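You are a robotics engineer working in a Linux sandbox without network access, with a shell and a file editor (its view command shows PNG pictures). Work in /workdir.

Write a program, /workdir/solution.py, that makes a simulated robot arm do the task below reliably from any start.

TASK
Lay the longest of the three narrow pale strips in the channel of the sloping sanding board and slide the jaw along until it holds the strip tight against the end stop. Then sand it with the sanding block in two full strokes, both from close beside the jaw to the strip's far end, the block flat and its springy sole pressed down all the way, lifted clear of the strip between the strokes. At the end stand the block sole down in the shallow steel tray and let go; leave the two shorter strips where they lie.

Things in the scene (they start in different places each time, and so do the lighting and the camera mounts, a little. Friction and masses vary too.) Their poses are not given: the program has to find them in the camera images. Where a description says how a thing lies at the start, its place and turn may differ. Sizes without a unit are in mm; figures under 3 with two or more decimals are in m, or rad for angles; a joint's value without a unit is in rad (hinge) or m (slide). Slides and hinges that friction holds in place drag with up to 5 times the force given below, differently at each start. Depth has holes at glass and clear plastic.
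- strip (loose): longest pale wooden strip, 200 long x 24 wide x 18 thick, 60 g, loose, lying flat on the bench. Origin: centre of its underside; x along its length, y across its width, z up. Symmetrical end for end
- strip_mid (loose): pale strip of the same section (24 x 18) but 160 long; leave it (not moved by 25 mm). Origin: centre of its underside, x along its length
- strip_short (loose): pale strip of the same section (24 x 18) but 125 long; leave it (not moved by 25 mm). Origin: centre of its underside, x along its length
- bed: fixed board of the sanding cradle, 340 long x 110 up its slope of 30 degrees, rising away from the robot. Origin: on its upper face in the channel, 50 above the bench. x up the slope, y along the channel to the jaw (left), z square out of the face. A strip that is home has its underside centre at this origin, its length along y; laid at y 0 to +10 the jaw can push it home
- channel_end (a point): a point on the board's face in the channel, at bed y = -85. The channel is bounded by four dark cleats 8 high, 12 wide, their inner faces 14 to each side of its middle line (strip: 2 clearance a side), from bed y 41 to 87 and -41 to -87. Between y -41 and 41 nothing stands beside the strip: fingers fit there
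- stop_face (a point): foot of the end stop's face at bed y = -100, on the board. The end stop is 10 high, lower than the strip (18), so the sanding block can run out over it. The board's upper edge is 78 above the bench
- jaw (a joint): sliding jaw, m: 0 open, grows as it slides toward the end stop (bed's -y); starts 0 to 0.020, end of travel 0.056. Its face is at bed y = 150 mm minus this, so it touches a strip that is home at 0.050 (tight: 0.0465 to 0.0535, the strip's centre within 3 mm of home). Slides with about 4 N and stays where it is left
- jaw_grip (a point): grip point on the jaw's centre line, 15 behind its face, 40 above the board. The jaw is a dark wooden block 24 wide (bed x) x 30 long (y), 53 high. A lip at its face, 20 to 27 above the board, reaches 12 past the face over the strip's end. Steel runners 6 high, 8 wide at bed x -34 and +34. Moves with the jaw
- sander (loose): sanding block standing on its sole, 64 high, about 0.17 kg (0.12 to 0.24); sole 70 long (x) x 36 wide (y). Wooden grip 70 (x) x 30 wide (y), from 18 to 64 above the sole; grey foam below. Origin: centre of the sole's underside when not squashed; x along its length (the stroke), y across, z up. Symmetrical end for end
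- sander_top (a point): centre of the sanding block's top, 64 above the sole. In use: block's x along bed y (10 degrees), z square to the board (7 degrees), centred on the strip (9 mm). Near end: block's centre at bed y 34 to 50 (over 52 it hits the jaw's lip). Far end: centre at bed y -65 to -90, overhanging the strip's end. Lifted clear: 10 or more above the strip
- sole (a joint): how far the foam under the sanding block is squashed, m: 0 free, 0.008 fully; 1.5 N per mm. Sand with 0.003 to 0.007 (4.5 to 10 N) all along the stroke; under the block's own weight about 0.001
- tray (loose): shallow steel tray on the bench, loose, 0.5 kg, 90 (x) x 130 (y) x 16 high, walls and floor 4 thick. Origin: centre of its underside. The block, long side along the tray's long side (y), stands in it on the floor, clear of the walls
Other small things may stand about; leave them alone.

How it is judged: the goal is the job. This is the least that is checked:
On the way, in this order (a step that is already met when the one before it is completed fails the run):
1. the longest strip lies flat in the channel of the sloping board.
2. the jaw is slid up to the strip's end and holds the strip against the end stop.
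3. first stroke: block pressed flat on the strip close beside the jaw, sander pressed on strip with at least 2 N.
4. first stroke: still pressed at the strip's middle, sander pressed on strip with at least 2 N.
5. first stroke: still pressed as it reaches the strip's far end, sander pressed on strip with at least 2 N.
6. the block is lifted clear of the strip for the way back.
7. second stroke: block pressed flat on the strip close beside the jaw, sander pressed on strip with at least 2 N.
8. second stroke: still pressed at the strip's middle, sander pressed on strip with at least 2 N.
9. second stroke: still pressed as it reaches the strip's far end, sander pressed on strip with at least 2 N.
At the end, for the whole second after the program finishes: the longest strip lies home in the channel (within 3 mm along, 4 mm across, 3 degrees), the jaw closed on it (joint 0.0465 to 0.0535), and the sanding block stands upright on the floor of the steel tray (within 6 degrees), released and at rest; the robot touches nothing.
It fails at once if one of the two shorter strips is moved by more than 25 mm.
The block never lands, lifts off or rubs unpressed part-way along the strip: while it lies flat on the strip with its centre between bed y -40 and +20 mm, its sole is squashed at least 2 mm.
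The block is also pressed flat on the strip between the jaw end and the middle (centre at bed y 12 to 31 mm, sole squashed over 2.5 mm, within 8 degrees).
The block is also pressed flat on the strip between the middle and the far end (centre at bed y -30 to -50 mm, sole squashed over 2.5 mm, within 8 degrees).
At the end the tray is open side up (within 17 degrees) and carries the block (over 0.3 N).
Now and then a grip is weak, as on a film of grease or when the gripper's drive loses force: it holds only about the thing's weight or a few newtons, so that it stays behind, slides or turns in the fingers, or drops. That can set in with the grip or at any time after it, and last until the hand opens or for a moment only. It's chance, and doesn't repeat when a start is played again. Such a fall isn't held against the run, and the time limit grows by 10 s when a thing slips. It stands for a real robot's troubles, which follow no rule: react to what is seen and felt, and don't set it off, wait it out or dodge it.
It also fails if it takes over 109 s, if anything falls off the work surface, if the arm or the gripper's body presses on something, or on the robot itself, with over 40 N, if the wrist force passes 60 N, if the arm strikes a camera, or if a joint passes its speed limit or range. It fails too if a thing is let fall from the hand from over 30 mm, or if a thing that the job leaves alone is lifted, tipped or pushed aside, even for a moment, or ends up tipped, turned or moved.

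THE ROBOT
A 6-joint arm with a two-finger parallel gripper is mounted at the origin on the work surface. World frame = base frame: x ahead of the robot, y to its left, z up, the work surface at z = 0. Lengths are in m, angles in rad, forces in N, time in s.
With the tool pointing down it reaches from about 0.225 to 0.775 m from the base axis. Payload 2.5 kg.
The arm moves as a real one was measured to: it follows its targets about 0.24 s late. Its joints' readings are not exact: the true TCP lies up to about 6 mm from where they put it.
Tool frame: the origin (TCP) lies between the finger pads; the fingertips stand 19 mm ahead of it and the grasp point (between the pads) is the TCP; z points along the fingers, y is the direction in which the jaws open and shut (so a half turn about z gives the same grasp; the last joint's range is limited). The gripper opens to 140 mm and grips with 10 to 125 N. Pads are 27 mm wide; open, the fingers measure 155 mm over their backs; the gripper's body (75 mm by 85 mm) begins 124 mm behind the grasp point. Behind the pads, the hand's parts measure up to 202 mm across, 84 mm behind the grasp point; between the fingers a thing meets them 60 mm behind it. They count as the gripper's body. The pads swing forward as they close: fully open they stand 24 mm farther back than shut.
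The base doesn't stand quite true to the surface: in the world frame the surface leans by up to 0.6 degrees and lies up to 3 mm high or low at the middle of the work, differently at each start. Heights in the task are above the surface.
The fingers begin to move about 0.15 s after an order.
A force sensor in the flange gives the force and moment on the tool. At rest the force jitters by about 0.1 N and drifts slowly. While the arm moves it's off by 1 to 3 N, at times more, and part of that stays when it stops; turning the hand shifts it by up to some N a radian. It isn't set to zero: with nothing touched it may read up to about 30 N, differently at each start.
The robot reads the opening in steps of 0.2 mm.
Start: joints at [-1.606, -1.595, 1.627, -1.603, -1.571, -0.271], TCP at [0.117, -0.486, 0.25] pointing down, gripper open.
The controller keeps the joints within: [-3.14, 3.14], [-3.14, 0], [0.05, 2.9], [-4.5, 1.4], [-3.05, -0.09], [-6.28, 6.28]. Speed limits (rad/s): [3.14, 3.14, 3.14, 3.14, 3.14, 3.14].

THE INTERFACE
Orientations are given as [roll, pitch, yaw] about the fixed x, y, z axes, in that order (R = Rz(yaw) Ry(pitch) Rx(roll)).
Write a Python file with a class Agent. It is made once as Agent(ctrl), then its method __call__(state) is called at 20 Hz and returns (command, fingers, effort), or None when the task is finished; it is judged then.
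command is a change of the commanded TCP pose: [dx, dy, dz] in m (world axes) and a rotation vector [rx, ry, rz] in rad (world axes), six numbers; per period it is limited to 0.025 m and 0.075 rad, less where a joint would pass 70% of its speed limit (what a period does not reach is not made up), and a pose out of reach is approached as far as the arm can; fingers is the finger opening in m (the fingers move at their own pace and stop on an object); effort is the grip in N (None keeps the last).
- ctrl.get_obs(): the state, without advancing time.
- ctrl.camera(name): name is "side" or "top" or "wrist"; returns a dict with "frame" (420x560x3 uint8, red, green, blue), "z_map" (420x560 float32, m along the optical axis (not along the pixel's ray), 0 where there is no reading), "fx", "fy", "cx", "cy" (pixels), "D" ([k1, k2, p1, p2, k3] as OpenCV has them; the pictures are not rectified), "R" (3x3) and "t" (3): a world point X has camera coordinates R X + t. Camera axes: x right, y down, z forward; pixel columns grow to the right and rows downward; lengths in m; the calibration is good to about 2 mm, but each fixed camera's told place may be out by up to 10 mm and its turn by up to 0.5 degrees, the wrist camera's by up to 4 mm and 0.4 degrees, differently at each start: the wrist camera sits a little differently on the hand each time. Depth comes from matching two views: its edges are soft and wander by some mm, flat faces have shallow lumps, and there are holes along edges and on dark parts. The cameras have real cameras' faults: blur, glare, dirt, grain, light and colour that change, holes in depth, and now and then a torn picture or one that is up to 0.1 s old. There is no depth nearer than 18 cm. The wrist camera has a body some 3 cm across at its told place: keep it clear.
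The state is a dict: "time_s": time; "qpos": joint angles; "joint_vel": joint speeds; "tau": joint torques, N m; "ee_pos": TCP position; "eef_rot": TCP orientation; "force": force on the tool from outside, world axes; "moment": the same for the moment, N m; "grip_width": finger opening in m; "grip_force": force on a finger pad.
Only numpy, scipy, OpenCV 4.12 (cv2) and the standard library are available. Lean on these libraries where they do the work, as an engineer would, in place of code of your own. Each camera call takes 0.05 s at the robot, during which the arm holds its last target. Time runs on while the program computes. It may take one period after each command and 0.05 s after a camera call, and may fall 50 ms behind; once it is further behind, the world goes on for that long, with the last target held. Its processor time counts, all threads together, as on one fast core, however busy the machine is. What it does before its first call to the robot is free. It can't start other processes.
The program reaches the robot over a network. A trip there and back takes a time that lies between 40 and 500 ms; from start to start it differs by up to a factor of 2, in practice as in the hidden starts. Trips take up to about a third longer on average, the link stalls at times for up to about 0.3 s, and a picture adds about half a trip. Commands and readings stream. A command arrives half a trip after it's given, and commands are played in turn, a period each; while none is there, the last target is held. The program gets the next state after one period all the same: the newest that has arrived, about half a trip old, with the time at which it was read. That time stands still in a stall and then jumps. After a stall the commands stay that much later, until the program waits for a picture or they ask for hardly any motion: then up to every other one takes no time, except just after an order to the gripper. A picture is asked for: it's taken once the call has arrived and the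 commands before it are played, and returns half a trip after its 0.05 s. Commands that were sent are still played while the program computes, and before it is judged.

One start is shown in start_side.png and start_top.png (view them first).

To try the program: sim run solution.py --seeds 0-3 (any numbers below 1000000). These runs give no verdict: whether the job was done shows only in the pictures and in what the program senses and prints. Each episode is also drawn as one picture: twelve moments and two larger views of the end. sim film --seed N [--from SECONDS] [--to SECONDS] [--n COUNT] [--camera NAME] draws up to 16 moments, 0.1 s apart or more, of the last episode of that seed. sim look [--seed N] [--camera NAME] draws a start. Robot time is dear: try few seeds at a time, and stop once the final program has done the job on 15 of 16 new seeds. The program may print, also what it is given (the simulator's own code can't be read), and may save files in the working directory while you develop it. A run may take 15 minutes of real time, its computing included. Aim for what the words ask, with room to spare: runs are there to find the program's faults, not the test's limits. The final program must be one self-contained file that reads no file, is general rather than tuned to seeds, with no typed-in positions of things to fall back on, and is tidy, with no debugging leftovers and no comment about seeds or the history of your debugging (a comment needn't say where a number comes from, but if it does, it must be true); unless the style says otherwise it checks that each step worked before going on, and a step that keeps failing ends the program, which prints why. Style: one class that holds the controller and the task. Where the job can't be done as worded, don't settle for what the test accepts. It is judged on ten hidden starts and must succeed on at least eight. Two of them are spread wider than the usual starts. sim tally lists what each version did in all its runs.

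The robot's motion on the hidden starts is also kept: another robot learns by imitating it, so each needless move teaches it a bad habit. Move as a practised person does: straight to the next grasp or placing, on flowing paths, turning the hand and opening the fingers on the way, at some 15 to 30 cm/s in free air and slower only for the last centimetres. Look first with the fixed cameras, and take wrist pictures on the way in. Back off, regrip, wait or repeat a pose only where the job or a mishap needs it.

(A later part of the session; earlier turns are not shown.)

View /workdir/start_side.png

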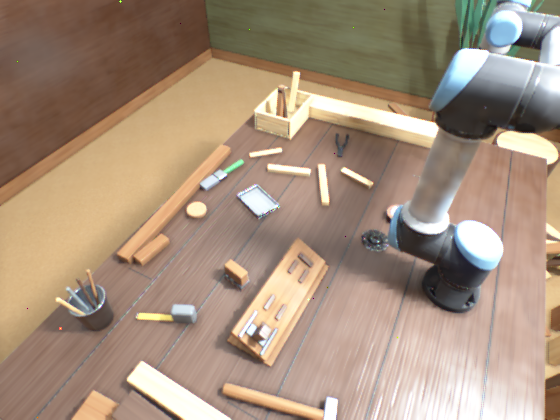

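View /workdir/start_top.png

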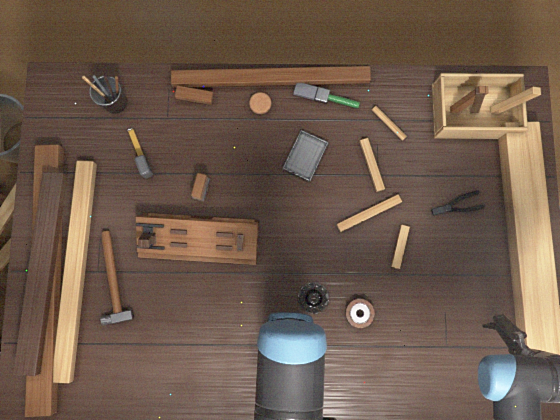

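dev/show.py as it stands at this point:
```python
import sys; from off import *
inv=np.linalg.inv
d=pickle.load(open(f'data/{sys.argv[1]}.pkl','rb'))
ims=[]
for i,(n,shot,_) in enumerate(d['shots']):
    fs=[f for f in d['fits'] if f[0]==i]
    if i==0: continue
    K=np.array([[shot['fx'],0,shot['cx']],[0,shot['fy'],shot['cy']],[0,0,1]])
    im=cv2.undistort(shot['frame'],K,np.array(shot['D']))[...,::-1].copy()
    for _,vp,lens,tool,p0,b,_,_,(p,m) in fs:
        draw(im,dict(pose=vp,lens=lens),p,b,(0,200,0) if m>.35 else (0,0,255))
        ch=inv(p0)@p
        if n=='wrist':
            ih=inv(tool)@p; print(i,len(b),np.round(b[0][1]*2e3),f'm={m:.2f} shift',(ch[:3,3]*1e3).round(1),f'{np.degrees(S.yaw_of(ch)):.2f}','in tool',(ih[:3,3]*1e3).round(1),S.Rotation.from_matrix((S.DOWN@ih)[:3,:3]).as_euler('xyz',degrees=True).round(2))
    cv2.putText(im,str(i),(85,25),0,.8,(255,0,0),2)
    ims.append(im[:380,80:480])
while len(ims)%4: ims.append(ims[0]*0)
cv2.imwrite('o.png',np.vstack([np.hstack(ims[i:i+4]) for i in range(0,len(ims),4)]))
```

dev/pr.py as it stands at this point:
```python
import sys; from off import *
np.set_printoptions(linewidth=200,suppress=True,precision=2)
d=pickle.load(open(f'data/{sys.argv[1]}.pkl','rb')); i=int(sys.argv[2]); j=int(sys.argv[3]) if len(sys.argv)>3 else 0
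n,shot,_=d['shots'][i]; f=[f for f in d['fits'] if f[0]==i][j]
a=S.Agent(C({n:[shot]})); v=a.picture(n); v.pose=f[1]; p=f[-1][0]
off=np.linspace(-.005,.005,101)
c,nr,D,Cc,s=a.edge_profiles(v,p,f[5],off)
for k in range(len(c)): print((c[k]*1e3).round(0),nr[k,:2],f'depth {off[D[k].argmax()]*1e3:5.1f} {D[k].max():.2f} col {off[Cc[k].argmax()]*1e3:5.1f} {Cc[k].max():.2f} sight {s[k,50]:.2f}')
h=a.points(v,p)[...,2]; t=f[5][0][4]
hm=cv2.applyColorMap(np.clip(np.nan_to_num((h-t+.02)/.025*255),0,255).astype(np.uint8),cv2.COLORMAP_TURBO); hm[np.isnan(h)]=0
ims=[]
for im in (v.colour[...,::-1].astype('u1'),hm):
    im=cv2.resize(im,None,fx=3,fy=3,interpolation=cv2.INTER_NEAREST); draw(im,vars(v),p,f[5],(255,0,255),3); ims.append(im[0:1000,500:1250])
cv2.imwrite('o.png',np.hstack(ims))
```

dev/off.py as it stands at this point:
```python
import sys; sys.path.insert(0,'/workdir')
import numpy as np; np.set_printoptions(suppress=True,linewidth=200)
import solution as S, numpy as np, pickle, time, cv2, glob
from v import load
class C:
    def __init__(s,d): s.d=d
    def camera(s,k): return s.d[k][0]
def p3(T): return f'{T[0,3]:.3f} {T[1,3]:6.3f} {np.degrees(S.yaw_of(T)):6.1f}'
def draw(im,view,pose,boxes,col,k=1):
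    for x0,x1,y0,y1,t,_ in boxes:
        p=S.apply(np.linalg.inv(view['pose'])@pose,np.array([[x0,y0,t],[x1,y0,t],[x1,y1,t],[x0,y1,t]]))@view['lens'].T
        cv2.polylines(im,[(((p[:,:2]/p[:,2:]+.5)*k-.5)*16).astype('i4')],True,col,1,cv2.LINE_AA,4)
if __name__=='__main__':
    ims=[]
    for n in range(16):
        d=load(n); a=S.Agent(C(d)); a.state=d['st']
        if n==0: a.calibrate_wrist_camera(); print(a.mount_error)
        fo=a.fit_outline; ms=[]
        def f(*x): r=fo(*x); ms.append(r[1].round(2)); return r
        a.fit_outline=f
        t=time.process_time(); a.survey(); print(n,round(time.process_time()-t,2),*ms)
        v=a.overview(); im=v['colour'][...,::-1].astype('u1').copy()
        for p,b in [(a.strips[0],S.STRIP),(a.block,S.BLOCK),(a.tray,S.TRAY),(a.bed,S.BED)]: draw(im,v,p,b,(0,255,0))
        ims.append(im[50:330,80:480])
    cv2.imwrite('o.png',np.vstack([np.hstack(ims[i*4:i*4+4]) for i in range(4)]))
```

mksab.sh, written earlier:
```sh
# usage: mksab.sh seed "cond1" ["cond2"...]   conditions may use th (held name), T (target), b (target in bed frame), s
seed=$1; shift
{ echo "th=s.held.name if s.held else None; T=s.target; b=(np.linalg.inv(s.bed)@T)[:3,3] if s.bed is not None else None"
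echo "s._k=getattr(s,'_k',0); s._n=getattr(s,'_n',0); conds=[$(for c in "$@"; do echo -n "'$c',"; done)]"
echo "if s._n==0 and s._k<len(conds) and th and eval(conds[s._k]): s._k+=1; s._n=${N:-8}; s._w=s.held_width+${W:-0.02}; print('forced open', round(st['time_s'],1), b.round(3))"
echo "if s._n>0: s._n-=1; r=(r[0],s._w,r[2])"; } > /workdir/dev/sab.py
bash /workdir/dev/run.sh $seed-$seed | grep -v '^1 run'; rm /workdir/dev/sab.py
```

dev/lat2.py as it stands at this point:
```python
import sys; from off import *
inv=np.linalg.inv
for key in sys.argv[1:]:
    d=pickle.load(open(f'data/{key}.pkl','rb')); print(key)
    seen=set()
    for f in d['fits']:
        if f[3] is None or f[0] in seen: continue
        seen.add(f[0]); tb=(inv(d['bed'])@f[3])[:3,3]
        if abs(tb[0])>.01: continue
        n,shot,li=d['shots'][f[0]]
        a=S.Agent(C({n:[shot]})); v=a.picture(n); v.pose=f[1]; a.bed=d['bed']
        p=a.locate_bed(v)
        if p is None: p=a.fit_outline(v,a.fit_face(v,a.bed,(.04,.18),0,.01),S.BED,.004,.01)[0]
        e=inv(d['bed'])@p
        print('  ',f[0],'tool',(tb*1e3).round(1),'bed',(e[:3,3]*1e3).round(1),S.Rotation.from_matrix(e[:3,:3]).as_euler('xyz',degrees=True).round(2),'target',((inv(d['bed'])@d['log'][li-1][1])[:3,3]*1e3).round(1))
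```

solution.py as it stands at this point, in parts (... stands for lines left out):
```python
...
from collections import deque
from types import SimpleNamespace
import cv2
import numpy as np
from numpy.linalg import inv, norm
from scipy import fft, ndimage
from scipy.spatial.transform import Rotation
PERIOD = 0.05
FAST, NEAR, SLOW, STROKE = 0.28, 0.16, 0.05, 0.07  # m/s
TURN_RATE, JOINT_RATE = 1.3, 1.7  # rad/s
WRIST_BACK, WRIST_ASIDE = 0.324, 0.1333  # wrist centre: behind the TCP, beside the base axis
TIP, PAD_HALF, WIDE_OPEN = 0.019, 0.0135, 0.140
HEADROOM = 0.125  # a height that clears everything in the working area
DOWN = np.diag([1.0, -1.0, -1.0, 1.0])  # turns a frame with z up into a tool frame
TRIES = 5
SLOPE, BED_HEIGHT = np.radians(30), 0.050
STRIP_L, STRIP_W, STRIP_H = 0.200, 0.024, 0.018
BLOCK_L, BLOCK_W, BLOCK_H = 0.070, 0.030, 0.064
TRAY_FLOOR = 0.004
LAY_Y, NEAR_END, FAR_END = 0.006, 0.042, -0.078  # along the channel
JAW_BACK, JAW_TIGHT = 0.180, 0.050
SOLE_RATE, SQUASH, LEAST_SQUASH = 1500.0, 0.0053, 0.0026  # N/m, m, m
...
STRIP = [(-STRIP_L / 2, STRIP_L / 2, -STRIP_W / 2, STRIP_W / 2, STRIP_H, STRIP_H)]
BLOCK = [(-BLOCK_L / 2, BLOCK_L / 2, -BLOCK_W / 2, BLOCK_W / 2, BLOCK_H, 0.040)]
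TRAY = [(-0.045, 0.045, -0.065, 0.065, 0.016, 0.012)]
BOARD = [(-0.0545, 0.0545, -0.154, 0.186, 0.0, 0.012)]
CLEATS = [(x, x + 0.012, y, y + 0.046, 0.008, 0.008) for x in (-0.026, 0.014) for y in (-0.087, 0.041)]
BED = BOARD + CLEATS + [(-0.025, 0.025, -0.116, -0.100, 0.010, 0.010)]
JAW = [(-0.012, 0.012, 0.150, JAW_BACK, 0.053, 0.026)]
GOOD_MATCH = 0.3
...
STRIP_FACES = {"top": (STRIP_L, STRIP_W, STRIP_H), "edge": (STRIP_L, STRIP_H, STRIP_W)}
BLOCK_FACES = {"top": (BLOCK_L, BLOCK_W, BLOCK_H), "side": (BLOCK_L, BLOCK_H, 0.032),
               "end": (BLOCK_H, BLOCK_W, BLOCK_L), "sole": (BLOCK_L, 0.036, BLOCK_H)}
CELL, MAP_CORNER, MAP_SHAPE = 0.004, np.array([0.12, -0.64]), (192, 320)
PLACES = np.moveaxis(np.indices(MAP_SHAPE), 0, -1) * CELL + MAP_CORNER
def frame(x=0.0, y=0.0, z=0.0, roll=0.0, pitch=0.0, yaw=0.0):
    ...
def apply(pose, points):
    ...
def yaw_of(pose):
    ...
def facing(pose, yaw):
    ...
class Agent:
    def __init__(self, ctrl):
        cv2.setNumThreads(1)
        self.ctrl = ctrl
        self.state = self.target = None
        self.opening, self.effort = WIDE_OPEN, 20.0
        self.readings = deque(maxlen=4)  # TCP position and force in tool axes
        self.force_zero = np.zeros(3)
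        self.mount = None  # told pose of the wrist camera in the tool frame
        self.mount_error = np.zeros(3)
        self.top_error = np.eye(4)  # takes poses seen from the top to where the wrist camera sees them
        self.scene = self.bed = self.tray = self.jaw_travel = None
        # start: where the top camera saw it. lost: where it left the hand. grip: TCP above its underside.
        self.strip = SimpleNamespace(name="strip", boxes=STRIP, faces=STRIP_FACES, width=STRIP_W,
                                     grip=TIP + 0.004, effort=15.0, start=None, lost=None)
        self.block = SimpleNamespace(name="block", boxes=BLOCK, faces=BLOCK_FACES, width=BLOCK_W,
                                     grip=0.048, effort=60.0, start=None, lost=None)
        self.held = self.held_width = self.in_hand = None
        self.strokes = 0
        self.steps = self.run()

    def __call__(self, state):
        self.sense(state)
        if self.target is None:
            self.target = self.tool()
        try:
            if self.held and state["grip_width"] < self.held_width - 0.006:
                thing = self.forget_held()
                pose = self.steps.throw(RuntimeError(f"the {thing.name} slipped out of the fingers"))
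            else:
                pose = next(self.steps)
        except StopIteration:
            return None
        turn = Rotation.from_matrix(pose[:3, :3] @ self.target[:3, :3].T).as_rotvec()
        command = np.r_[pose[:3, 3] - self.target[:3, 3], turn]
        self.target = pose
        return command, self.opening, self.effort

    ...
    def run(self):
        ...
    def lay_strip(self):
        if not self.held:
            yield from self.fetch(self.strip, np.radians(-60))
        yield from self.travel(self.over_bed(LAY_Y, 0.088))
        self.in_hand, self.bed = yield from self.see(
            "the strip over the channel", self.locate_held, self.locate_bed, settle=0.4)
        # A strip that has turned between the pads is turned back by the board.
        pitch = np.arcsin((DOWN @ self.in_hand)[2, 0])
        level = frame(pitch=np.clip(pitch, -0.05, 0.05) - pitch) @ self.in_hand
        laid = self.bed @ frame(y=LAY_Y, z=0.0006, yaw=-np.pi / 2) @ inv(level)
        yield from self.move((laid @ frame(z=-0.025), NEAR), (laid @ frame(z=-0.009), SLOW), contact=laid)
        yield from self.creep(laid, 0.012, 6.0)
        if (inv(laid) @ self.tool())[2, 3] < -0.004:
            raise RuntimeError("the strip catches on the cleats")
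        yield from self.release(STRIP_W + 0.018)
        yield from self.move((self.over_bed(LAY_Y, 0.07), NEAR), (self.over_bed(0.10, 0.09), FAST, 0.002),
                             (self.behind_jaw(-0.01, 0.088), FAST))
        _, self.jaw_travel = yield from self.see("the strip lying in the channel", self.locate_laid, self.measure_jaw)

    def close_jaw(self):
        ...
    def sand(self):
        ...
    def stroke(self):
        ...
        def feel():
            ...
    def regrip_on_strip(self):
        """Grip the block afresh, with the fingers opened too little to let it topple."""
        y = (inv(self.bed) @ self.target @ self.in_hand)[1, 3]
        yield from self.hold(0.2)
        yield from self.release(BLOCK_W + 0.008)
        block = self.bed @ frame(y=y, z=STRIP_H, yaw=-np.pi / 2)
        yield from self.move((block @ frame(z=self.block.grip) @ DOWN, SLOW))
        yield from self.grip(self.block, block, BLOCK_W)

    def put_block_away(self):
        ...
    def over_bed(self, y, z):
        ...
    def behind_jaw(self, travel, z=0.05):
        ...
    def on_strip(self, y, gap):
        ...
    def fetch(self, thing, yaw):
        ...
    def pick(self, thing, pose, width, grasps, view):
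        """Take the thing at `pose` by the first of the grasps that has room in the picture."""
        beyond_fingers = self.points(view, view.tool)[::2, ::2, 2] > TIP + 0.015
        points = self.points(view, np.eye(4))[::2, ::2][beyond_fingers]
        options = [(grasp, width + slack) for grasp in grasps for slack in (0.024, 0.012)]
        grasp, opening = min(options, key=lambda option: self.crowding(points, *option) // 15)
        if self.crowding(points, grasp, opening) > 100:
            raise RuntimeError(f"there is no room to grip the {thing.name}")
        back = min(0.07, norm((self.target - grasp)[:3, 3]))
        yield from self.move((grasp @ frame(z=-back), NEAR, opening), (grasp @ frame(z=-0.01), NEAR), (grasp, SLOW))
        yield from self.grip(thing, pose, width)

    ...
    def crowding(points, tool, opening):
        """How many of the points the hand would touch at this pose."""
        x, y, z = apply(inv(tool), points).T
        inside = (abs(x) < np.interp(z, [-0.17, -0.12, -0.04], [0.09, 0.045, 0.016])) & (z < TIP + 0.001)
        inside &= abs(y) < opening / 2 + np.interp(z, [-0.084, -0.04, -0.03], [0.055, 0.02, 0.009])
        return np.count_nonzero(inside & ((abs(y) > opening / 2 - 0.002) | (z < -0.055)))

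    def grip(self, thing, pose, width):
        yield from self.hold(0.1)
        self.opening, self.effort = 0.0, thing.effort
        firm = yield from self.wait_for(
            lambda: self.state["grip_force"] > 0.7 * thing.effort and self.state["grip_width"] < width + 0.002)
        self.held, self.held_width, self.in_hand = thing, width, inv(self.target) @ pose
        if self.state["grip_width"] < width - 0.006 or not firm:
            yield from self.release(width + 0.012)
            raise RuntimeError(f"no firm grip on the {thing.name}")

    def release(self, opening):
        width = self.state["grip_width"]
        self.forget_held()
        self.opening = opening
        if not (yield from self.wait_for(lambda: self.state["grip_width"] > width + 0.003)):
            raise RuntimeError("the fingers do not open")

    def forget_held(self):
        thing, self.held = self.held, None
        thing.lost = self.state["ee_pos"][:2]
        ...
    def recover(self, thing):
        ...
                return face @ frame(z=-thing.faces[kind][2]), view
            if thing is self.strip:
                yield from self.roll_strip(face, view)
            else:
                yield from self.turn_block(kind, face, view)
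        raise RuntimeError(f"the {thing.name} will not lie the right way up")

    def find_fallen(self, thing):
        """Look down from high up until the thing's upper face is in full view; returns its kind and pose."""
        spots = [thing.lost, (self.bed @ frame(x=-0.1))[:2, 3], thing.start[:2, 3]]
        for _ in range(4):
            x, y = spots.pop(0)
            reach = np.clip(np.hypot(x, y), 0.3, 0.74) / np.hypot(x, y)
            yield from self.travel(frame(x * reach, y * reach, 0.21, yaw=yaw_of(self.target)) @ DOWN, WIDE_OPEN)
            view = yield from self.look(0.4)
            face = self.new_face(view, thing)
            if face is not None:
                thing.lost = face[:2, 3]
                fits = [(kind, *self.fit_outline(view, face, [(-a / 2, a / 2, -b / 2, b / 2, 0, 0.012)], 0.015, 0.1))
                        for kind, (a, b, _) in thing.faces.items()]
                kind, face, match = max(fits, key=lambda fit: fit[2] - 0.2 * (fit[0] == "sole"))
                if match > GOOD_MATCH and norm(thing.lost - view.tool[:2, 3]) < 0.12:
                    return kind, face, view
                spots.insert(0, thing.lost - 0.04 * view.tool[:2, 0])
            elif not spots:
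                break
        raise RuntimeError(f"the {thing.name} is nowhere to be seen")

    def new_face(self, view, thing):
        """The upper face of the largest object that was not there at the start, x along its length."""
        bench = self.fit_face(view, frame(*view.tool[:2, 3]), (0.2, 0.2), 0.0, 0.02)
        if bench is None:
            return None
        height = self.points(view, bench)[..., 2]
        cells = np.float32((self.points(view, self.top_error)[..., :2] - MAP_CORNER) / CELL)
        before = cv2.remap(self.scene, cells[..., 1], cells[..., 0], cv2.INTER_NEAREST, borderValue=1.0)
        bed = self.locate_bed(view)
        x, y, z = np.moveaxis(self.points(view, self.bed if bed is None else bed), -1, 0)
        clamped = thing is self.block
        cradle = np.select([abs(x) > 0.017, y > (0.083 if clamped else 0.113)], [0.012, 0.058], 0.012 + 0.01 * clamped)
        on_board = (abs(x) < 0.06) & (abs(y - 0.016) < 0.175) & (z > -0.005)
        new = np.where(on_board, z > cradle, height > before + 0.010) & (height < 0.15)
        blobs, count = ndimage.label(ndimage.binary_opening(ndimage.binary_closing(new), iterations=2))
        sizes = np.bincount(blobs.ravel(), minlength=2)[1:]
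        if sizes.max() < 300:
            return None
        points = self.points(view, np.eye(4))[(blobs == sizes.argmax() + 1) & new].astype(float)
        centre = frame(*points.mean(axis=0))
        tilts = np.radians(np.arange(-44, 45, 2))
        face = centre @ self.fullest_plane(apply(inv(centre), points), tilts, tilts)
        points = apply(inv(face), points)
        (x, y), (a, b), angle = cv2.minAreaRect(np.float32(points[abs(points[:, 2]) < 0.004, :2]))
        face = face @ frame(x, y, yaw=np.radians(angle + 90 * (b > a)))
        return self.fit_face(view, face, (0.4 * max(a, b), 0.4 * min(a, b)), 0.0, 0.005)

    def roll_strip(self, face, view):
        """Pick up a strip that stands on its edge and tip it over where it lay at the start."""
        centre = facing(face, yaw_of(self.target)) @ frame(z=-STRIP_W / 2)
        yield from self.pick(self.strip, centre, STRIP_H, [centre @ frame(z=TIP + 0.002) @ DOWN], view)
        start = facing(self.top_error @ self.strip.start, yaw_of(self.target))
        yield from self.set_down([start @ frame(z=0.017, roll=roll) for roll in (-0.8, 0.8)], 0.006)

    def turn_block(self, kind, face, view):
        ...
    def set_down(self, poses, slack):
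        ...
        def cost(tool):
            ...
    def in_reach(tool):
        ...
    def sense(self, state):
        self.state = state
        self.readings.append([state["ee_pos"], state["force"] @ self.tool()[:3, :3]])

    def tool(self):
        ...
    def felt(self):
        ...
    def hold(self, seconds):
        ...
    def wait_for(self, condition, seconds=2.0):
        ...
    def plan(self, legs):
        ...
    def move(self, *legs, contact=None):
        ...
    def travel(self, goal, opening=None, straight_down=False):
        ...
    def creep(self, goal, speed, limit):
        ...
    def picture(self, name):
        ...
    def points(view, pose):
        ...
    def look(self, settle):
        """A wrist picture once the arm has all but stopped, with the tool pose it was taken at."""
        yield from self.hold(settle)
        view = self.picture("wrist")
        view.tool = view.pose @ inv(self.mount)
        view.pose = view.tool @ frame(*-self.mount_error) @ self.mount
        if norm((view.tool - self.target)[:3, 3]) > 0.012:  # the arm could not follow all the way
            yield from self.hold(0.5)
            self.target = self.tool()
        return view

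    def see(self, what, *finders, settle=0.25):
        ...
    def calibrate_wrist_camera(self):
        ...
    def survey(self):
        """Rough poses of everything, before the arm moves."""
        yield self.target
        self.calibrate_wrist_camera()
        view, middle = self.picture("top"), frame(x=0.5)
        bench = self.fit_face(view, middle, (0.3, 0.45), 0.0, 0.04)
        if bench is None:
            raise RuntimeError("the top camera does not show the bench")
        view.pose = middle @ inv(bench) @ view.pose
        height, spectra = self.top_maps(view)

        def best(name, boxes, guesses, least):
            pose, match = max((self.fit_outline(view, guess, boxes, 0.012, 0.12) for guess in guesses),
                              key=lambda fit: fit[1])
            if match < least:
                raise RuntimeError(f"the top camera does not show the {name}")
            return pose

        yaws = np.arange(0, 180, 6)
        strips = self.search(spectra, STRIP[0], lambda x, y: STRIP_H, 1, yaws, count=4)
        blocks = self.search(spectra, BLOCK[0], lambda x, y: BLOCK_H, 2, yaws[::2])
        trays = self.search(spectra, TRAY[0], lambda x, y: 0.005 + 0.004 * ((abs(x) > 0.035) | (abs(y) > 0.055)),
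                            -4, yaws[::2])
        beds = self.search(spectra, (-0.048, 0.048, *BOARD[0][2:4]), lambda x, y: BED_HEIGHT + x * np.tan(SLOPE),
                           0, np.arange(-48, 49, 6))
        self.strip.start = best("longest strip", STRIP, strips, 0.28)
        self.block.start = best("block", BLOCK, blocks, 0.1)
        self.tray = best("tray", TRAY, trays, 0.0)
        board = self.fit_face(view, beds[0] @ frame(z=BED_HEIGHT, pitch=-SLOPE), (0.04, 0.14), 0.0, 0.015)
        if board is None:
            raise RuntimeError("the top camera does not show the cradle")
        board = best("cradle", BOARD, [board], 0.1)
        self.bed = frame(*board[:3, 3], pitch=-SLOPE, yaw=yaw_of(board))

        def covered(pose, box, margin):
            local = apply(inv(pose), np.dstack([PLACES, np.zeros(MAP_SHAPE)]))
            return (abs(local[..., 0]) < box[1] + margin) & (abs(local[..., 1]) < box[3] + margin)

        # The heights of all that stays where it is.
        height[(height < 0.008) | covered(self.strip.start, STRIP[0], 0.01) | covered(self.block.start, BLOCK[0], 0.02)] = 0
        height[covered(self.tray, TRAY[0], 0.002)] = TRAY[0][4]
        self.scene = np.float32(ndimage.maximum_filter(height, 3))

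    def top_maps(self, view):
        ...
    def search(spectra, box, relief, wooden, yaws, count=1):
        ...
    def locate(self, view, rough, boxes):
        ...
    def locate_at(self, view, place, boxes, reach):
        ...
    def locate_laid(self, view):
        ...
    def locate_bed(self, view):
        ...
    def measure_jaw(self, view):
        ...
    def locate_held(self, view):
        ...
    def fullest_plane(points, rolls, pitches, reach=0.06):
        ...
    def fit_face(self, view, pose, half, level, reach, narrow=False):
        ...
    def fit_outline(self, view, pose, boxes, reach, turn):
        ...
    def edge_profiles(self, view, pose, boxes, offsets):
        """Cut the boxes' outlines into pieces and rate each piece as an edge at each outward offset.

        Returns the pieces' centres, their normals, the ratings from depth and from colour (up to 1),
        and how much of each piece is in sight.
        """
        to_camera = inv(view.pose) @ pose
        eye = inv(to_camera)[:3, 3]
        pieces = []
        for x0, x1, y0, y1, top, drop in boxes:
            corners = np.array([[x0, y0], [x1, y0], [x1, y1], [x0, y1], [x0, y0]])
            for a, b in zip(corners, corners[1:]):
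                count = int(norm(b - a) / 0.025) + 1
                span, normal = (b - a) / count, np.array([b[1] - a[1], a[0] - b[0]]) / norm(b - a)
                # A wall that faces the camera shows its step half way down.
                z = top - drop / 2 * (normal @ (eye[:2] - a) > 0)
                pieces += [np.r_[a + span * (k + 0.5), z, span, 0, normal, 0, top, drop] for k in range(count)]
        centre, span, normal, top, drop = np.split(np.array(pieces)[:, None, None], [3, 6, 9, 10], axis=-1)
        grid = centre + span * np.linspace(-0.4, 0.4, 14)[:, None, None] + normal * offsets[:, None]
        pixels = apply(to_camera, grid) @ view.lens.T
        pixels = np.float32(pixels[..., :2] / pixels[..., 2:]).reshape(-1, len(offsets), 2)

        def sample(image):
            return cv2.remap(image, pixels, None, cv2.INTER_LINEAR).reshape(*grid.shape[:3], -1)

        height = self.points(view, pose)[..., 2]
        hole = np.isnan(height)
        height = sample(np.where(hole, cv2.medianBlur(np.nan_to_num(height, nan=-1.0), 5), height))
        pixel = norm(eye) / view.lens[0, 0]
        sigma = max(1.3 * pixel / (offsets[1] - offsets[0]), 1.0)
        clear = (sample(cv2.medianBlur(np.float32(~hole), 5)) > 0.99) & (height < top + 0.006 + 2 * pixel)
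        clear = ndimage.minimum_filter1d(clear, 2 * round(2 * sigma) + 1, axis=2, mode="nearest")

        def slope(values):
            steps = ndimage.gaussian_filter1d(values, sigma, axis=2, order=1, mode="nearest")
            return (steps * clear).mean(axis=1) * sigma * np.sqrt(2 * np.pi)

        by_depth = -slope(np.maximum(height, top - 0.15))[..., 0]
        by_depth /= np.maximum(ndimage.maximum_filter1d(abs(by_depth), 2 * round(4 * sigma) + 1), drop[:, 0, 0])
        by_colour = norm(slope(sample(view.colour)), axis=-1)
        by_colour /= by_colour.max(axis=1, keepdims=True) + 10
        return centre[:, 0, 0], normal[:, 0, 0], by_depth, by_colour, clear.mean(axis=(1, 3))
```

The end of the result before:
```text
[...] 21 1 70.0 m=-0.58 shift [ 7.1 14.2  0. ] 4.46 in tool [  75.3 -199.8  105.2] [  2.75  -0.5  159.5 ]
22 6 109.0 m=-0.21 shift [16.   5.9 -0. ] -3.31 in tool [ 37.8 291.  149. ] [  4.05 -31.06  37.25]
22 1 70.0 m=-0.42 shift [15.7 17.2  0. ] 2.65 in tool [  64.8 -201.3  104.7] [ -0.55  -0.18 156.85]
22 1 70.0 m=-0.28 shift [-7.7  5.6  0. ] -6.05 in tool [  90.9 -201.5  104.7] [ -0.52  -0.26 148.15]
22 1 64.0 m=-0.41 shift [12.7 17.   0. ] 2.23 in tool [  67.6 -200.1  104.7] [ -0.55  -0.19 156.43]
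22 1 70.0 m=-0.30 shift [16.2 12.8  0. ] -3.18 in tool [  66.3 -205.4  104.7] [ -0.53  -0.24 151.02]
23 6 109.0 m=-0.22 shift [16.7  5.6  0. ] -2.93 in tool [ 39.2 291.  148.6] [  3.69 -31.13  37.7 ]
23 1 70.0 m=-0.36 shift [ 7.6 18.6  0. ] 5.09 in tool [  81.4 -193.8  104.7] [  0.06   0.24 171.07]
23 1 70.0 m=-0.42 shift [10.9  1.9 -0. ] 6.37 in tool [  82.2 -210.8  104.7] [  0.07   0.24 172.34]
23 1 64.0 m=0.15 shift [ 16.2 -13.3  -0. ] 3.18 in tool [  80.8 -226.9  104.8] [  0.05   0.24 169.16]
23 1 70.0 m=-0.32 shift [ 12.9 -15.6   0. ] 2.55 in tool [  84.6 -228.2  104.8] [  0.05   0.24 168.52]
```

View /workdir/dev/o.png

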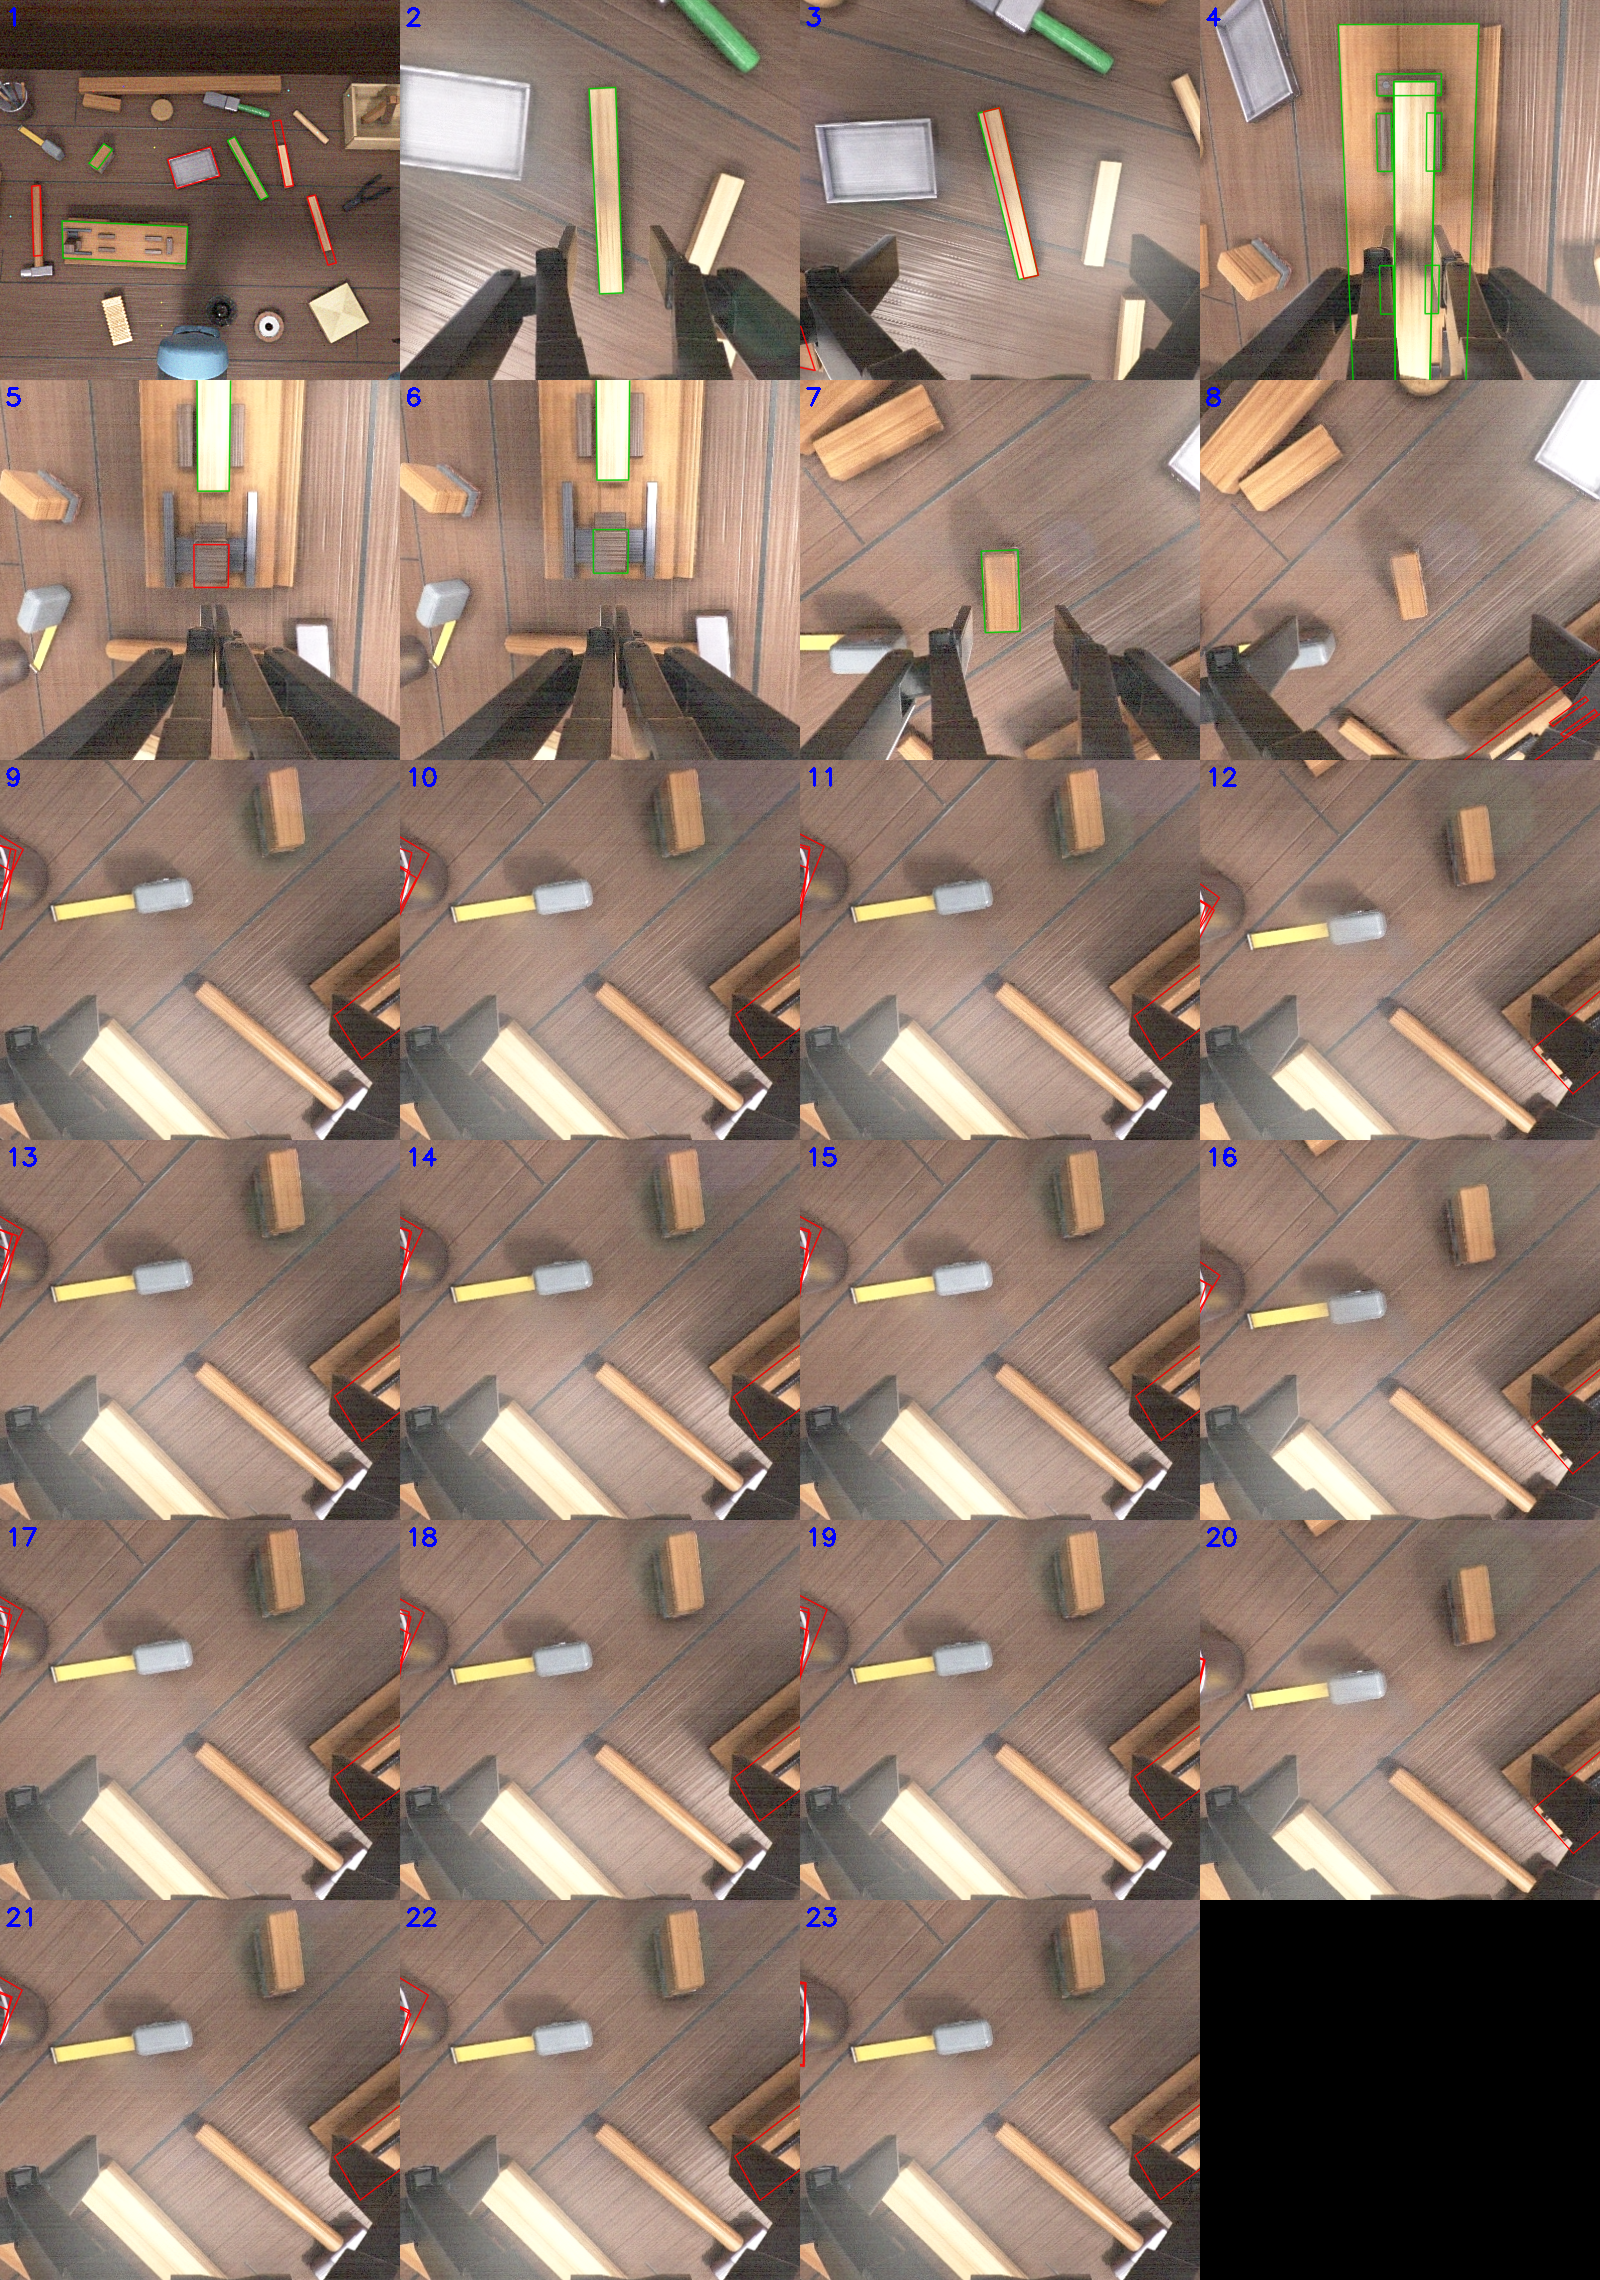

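```bash
cd /workdir/dev; python3 show.py r97723 | sed -n 8,14p; python3 pr.py r97723 6 1;  python3 pr.py r97723 5 1
```

View /workdir/dev/o.png

```text
5 1 200.0 m=0.56 shift [-0.9 -0.3  0. ] 0.21 in tool [188.2   0.7  88. ] [ 0.03 -0.01  0.2 ]
5 1 24.0 m=0.27 shift [ 1.6 19.7  0. ] 0.00 in tool [200.4  -1.1  88. ] [-0.01 -0.03 89.98]
6 1 200.0 m=0.57 shift [-0.5 -0.   0. ] 0.32 in tool [196.3   0.   88. ] [ 0.   -0.    0.31]
6 1 24.0 m=0.83 shift [ 1.6 17.2  0. ] 0.00 in tool [210.6  -1.5  88. ] [-0. -0. 90.]
7 1 70.0 m=0.77 shift [3.4 7.8 0. ] 1.06 in tool [  6.7  -8.1 143.2] [-0.27  0.31  2.08]
8 6 109.0 m=-0.21 shift [20.6 -7.7  0. ] -0.19 in tool [-100.8  225.8  142.4] [  0.33 -28.36  40.92]
8 1 70.0 m=-0.21 shift [-13.6   5.7  -0. ] 7.96 in tool [ -64.9 -262.5  116.9] [ 34.09  12.76 132.32]
[  0. 150.  40.] [ 0. -1.] depth  -0.2 0.83 col  -2.1 0.80 sight 1.00
[ 12. 158.  53.] [1. 0.] depth   0.2 1.00 col   0.9 0.73 sight 1.00
[ 12. 172.  53.] [1. 0.] depth  -0.4 1.00 col  -1.3 0.54 sight 1.00
[  0. 180.  53.] [0. 1.] depth  -0.2 1.00 col  -2.8 0.77 sight 1.00
[-12. 172.  53.] [-1.  0.] depth  -0.1 1.00 col  -2.1 0.82 sight 1.00
[-12. 158.  53.] [-1.  0.] depth  -0.3 1.00 col  -1.9 0.83 sight 1.00
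[  0. 150.  40.] [ 0. -1.] depth   2.2 0.80 col   0.1 0.79 sight 1.00
[ 12. 158.  53.] [1. 0.] depth   0.3 1.00 col   1.3 0.62 sight 1.00
[ 12. 172.  53.] [1. 0.] depth  -0.7 1.00 col   1.8 0.61 sight 1.00
[  0. 180.  53.] [0. 1.] depth   0.1 1.00 col  -2.9 0.80 sight 1.00
[-12. 172.  53.] [-1.  0.] depth  -0.2 1.00 col  -2.3 0.69 sight 1.00
[-12. 158.  53.] [-1.  0.] depth   0.0 1.00 col  -1.4 0.85 sight 1.00
```

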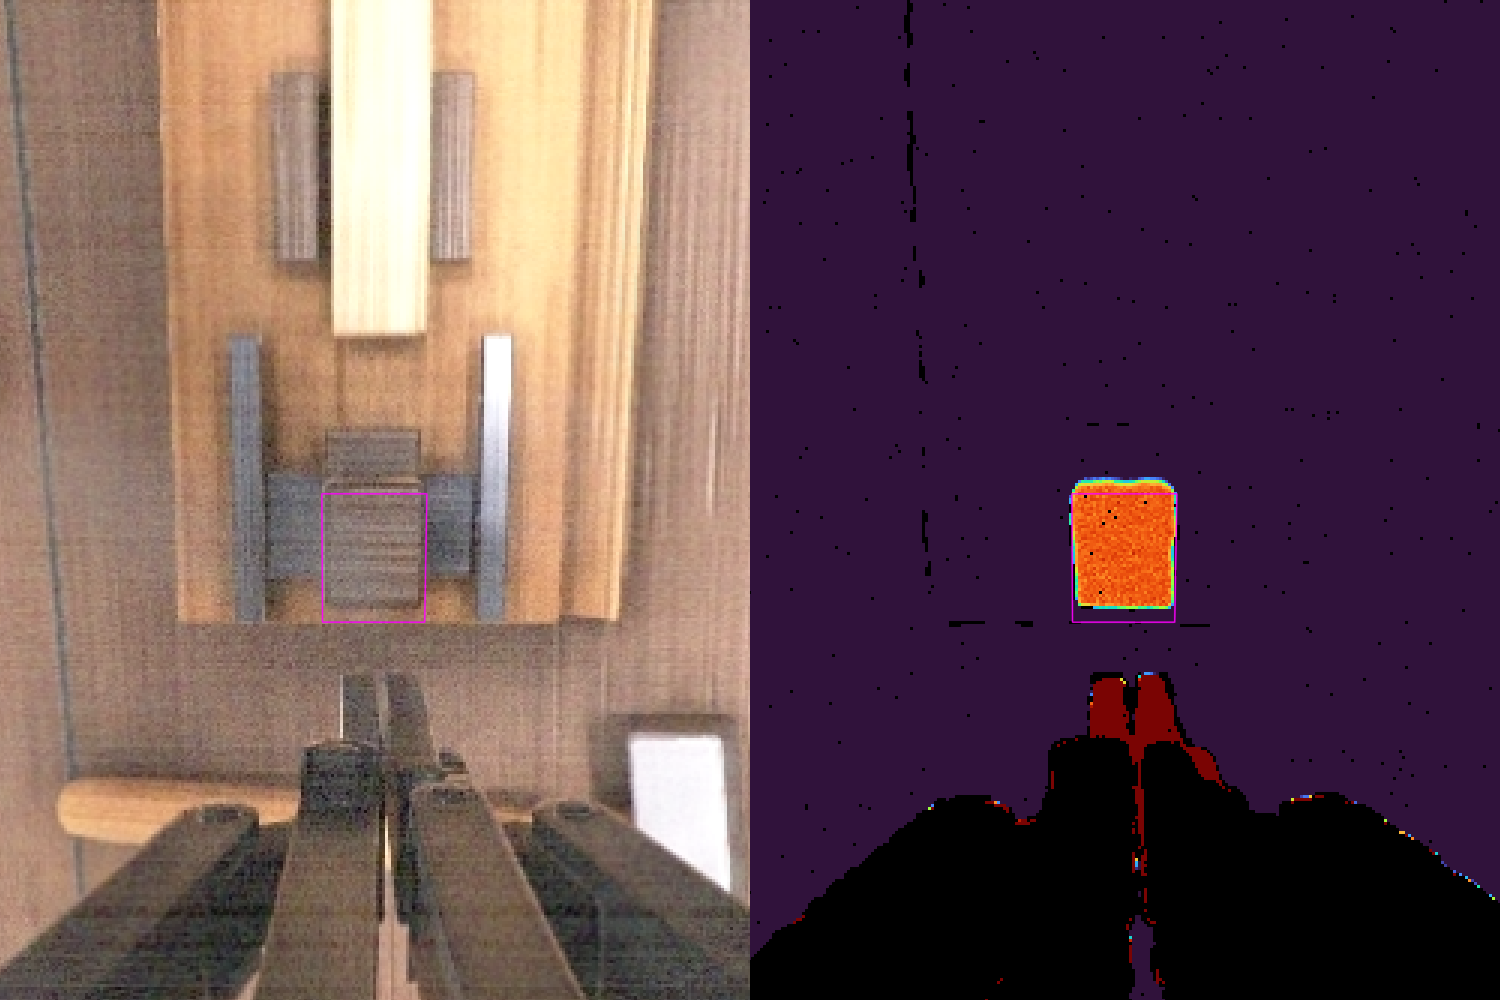

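```bash
cd /workdir; python3 - <<'E'
s=open('solution.py').read()
def rep(a,b):
    global s
    assert a in s,a
    s=s.replace(a,b)
def between(a,b,new):
    global s
    i=s.index(a); j=s.index(b,i); s=s[:i]+new+s[j:]
rep('''        by_depth = -slope(np.maximum(height, top - 0.15))[..., 0]
        by_depth /= np.maximum(ndimage.maximum_filter1d(abs(by_depth), 2 * round(4 * sigma) + 1), drop[:, 0, 0])
''','''        # A step counts in full if it is at least as high as the box's and starts from the box's top.
        window = 2 * round(4 * sigma) + 1
        brink = ndimage.maximum_filter1d(np.clip((height - top) / drop + 1.5, 0, 1), window, axis=2)
        by_depth = -slope(np.maximum(height, top - 0.15))[..., 0]
        by_depth /= np.maximum(ndimage.maximum_filter1d(abs(by_depth), window), drop[:, 0, 0])
        by_depth *= brink.mean(axis=(1, 3))
''')
rep("self.travel(self.over_bed(LAY_Y, 0.088))","self.travel(self.over_bed(LAY_Y, 0.072))")
between("        if norm((view.tool - self.target)[:3, 3]) > 0.012:","        return view\n\n    def see",'''        if norm((view.tool - self.target)[:3, 3]) > 0.015:
            if not (yield from self.wait_for(lambda: norm((self.tool() - self.target)[:3, 3]) < 0.003)):
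                self.target = self.tool()  # the controller has cut the move short
''')
between("    def find_fallen","    def roll_strip",'''    def find_fallen(self, thing):
        """Look down from high up until the thing's upper face is in full view; returns its kind and pose."""
        spots, tried = [thing.lost, (self.bed @ frame(x=-0.1))[:2, 3], thing.start[:2, 3]], []
        while spots and len(tried) < 5:
            spot = spots.pop(0)
            tried.append(spot)
            x, y = spot * np.clip(norm(spot), 0.3, 0.74) / norm(spot)
            yield from self.travel(frame(x, y, 0.21, yaw=yaw_of(self.target)) @ DOWN, WIDE_OPEN)
            view = yield from self.look(0.4)
            fits = [(kind, *self.fit_outline(view, face, [(-a / 2, a / 2, -b / 2, b / 2, 0, 0.012)], 0.015, 0.1))
                    for face in self.new_faces(view, thing) for kind, (a, b, _) in thing.faces.items()]
            if not fits:
                continue
            kind, face, match = max(fits, key=lambda fit: fit[2] - 0.2 * (fit[0] == "sole"))
            if match > GOOD_MATCH and norm((face - view.tool)[:2, 3]) < 0.15:
                return kind, face, view
            spot = face[:2, 3] - 0.04 * view.tool[:2, 0]
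            if min(norm(spot - other) for other in tried) > 0.02:
                spots.insert(0, spot)
        raise RuntimeError(f"the {thing.name} is nowhere to be seen")

    def new_faces(self, view, thing):
        """Yield the upper faces, x along their length, of what was not there at the start and may be the thing."""
        bench = self.fit_face(view, frame(*view.tool[:2, 3]), (0.2, 0.2), 0.0, 0.02)
        if bench is None:
            return
        height = self.points(view, bench)[..., 2]
        cells = np.float32((self.points(view, self.top_error)[..., :2] - MAP_CORNER) / CELL)
        before = cv2.remap(self.scene, cells[..., 1], cells[..., 0], cv2.INTER_NEAREST, borderValue=1.0)
        bed = self.locate_bed(view)
        x, y, z = np.moveaxis(self.points(view, self.bed if bed is None else bed), -1, 0)
        # Just above the cleats, the jaw and, by the time the block is handled, the clamped strip.
        clamped = thing is self.block
        cradle = np.select([abs(x) > 0.017, y > (0.083 if clamped else 0.113)], [0.012, 0.058], 0.012 + 0.01 * clamped)
        on_board = (abs(x) < 0.06) & (abs(y - 0.016) < 0.175) & (z > -0.005)
        new = np.where(on_board, z > cradle, height > before + 0.010) & (height < 0.15)
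        blobs, _ = ndimage.label(ndimage.binary_opening(ndimage.binary_closing(new), iterations=2))
        sizes = np.bincount(blobs[blobs > 0])
        length, tilts = thing.faces["top"][0], np.radians(np.arange(-44, 45, 2))
        for blob in np.argsort(-sizes)[:min(4, np.count_nonzero(sizes > 400))]:
            points = self.points(view, np.eye(4))[(blobs == blob) & new].astype(float)
            centre = frame(*points.mean(axis=0))
            face = centre @ self.fullest_plane(apply(inv(centre), points), tilts, tilts)
            points = apply(inv(face), points)
            (x, y), size, angle = cv2.minAreaRect(np.float32(points[abs(points[:, 2]) < 0.004, :2]))
            face = face @ frame(x, y, yaw=np.radians(angle + 90 * (size[1] > size[0])))
            face = self.fit_face(view, face, (0.4 * max(size), 0.4 * min(size)), 0.0, 0.005)
            if face is not None and 0.4 < max(size) / length < 1.3:
                yield face

''')
rep('''        back = min(0.07, norm((self.target - grasp)[:3, 3]))
        yield from self.move((grasp @ frame(z=-back), NEAR, opening),''','''        back = min(0.05 + 2 * norm((inv(grasp) @ self.target)[:2, 3]), 0.12, norm((grasp - self.target)[:3, 3]))
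        yield from self.move((grasp @ frame(z=-back), FAST, opening),''')
between("    def grip(self","    def release",'''    def grip(self, thing, pose, width):
        def firm():
            return self.state["grip_force"] > 0.7 * thing.effort and abs(self.state["grip_width"] - width) < 0.005

        yield from self.hold(0.1)
        for _ in range(2):
            self.opening, self.effort = 0.0, thing.effort
            gripped = yield from self.wait_for(firm, 1.6)
            self.held, self.held_width, self.in_hand = thing, width, inv(self.target) @ pose
            if gripped:
                return
            yield from self.release(max(width, self.state["grip_width"]) + 0.012)
        raise RuntimeError(f"no firm grip on the {thing.name}")

''')
rep('''            if self.held and state["grip_width"] < self.held_width - 0.006:''','''            if self.held and (state["grip_width"] < self.held_width - 0.008 or state["time_s"] > self.gripping + 0.6):''')
rep('''        self.strokes = 0
''','''        self.gripping = 0.0  # when the pads last pressed on something
        self.strokes = 0
''')
rep('''        self.state = state
        self.readings''','''        self.state = state
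        if state["grip_force"] > 0.05:
            self.gripping = state["time_s"]
        self.readings''')
rep("self.release(BLOCK_W + 0.008)","self.release(BLOCK_W + 0.012)")
rep('''        self.scene = np.float32(ndimage.maximum_filter(height, 3))
''','''        self.scene = np.float32(np.maximum(ndimage.maximum_filter(height, 3),
                                           ndimage.maximum_filter(height * (height > 0.085), 7)))
''')
open('solution.py','w').write(s)
E
cd dev; cat > replay.py <<'E'
# re-run all stored wrist outline fits with the current code
import sys; from off import *
inv=np.linalg.inv
for key in sys.argv[1:]:
    d=pickle.load(open(f'data/{key}.pkl','rb')); s=key
    for f in d['fits']:
        if f[-1][1]>5 or (f[5][0][4]==0 and len(f[5])==1 and f[3] is not None) or f[0]>9: continue
        n,shot,_=d['shots'][f[0]]; a=S.Agent(C({n:[shot]})); v=a.picture(n); v.pose=f[1]
        p,m=a.fit_outline(v,*f[4:8]); s+=f' {f[0]}:{m:.2f}'+(f'(d{np.linalg.norm((p-f[-1][0])[:3,3])*1e3:.1f})' if np.linalg.norm((p-f[-1][0])[:3,3])>3e-4 and m>.3 else '')
    print(s)
E
python3 replay.py r979 r97937 r18019 r94258 r83700 r97723
bash mksab.sh 6 'th=="block"' 'th=="block" and s.strokes==1 and b[1]<-0.07 and b[2]>0.067'
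```

```text
r979 1:0.48 1:-0.07 1:0.22 1:0.02 1:0.79 1:0.36 1:0.45 2:0.56 3:0.94 3:0.60 4:0.62 4:0.74 5:0.57 8:0.91 9:0.51
r97937 1:0.45 1:-0.10 1:-0.01 1:0.02 1:0.82 1:0.12 1:0.42 2:0.75 3:0.97 3:0.62 4:0.59 4:0.68 5:0.78 8:0.89 9:0.67
r18019 1:0.47 1:0.08 1:0.11 1:0.05 1:0.79 1:0.21 1:0.46 2:0.74 3:0.98 3:0.69 4:0.60 4:0.78 5:0.63 8:0.99 9:0.66
r94258 1:0.69 1:-0.20 1:0.01 1:-0.04 1:0.83 1:0.03 1:0.53 2:0.73 3:0.55 4:0.78 5:0.96 5:0.67 6:0.58 6:0.69 7:0.61 8:0.51 9:0.72
r83700 1:0.65 1:0.18 1:0.04 1:0.05 1:0.80 1:0.32 1:0.51 2:0.71 3:0.94 3:0.66 4:0.62 4:0.77 5:0.67 9:0.92
r97723 1:0.54 1:0.16 1:0.04 1:0.23 1:0.70 1:0.31 1:0.59 2:0.76 3:0.09 4:0.98 4:0.67 5:0.54 5:0.27 6:0.57 6:0.83 7:0.76 8:-0.21 9:0.05
seed 6: ran (42.58 s, 0.62 s of it while the program computed)
  peaks (forces smoothed over 0.04 s; joint_speed as a share of its limit): {'wrist_N': 24.79, 'joint_speed': 0.54}
  printed:
    forced open 20.5 [ 0.209  0.097 -0.125]
    21.5 s, sand: the block slipped out of the fingers
    forced open 31.2 [-0.    -0.08   0.068]
    Done: the strip is clamped and sanded, and the block stands in the tray.
    r97723 mount [ 0.5  0.3 -5.7] lay_strip@0.0 pick@3.6 close_jaw@13.3 sand@16.8 pick@18.6 sand@21.5 find_fallen@21.5 pick@22.6 stroke@27.3 stroke@32.3 put_block_away@35.8
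seed 6 drawn, picture: /workdir/pics/film_26_6.png
```

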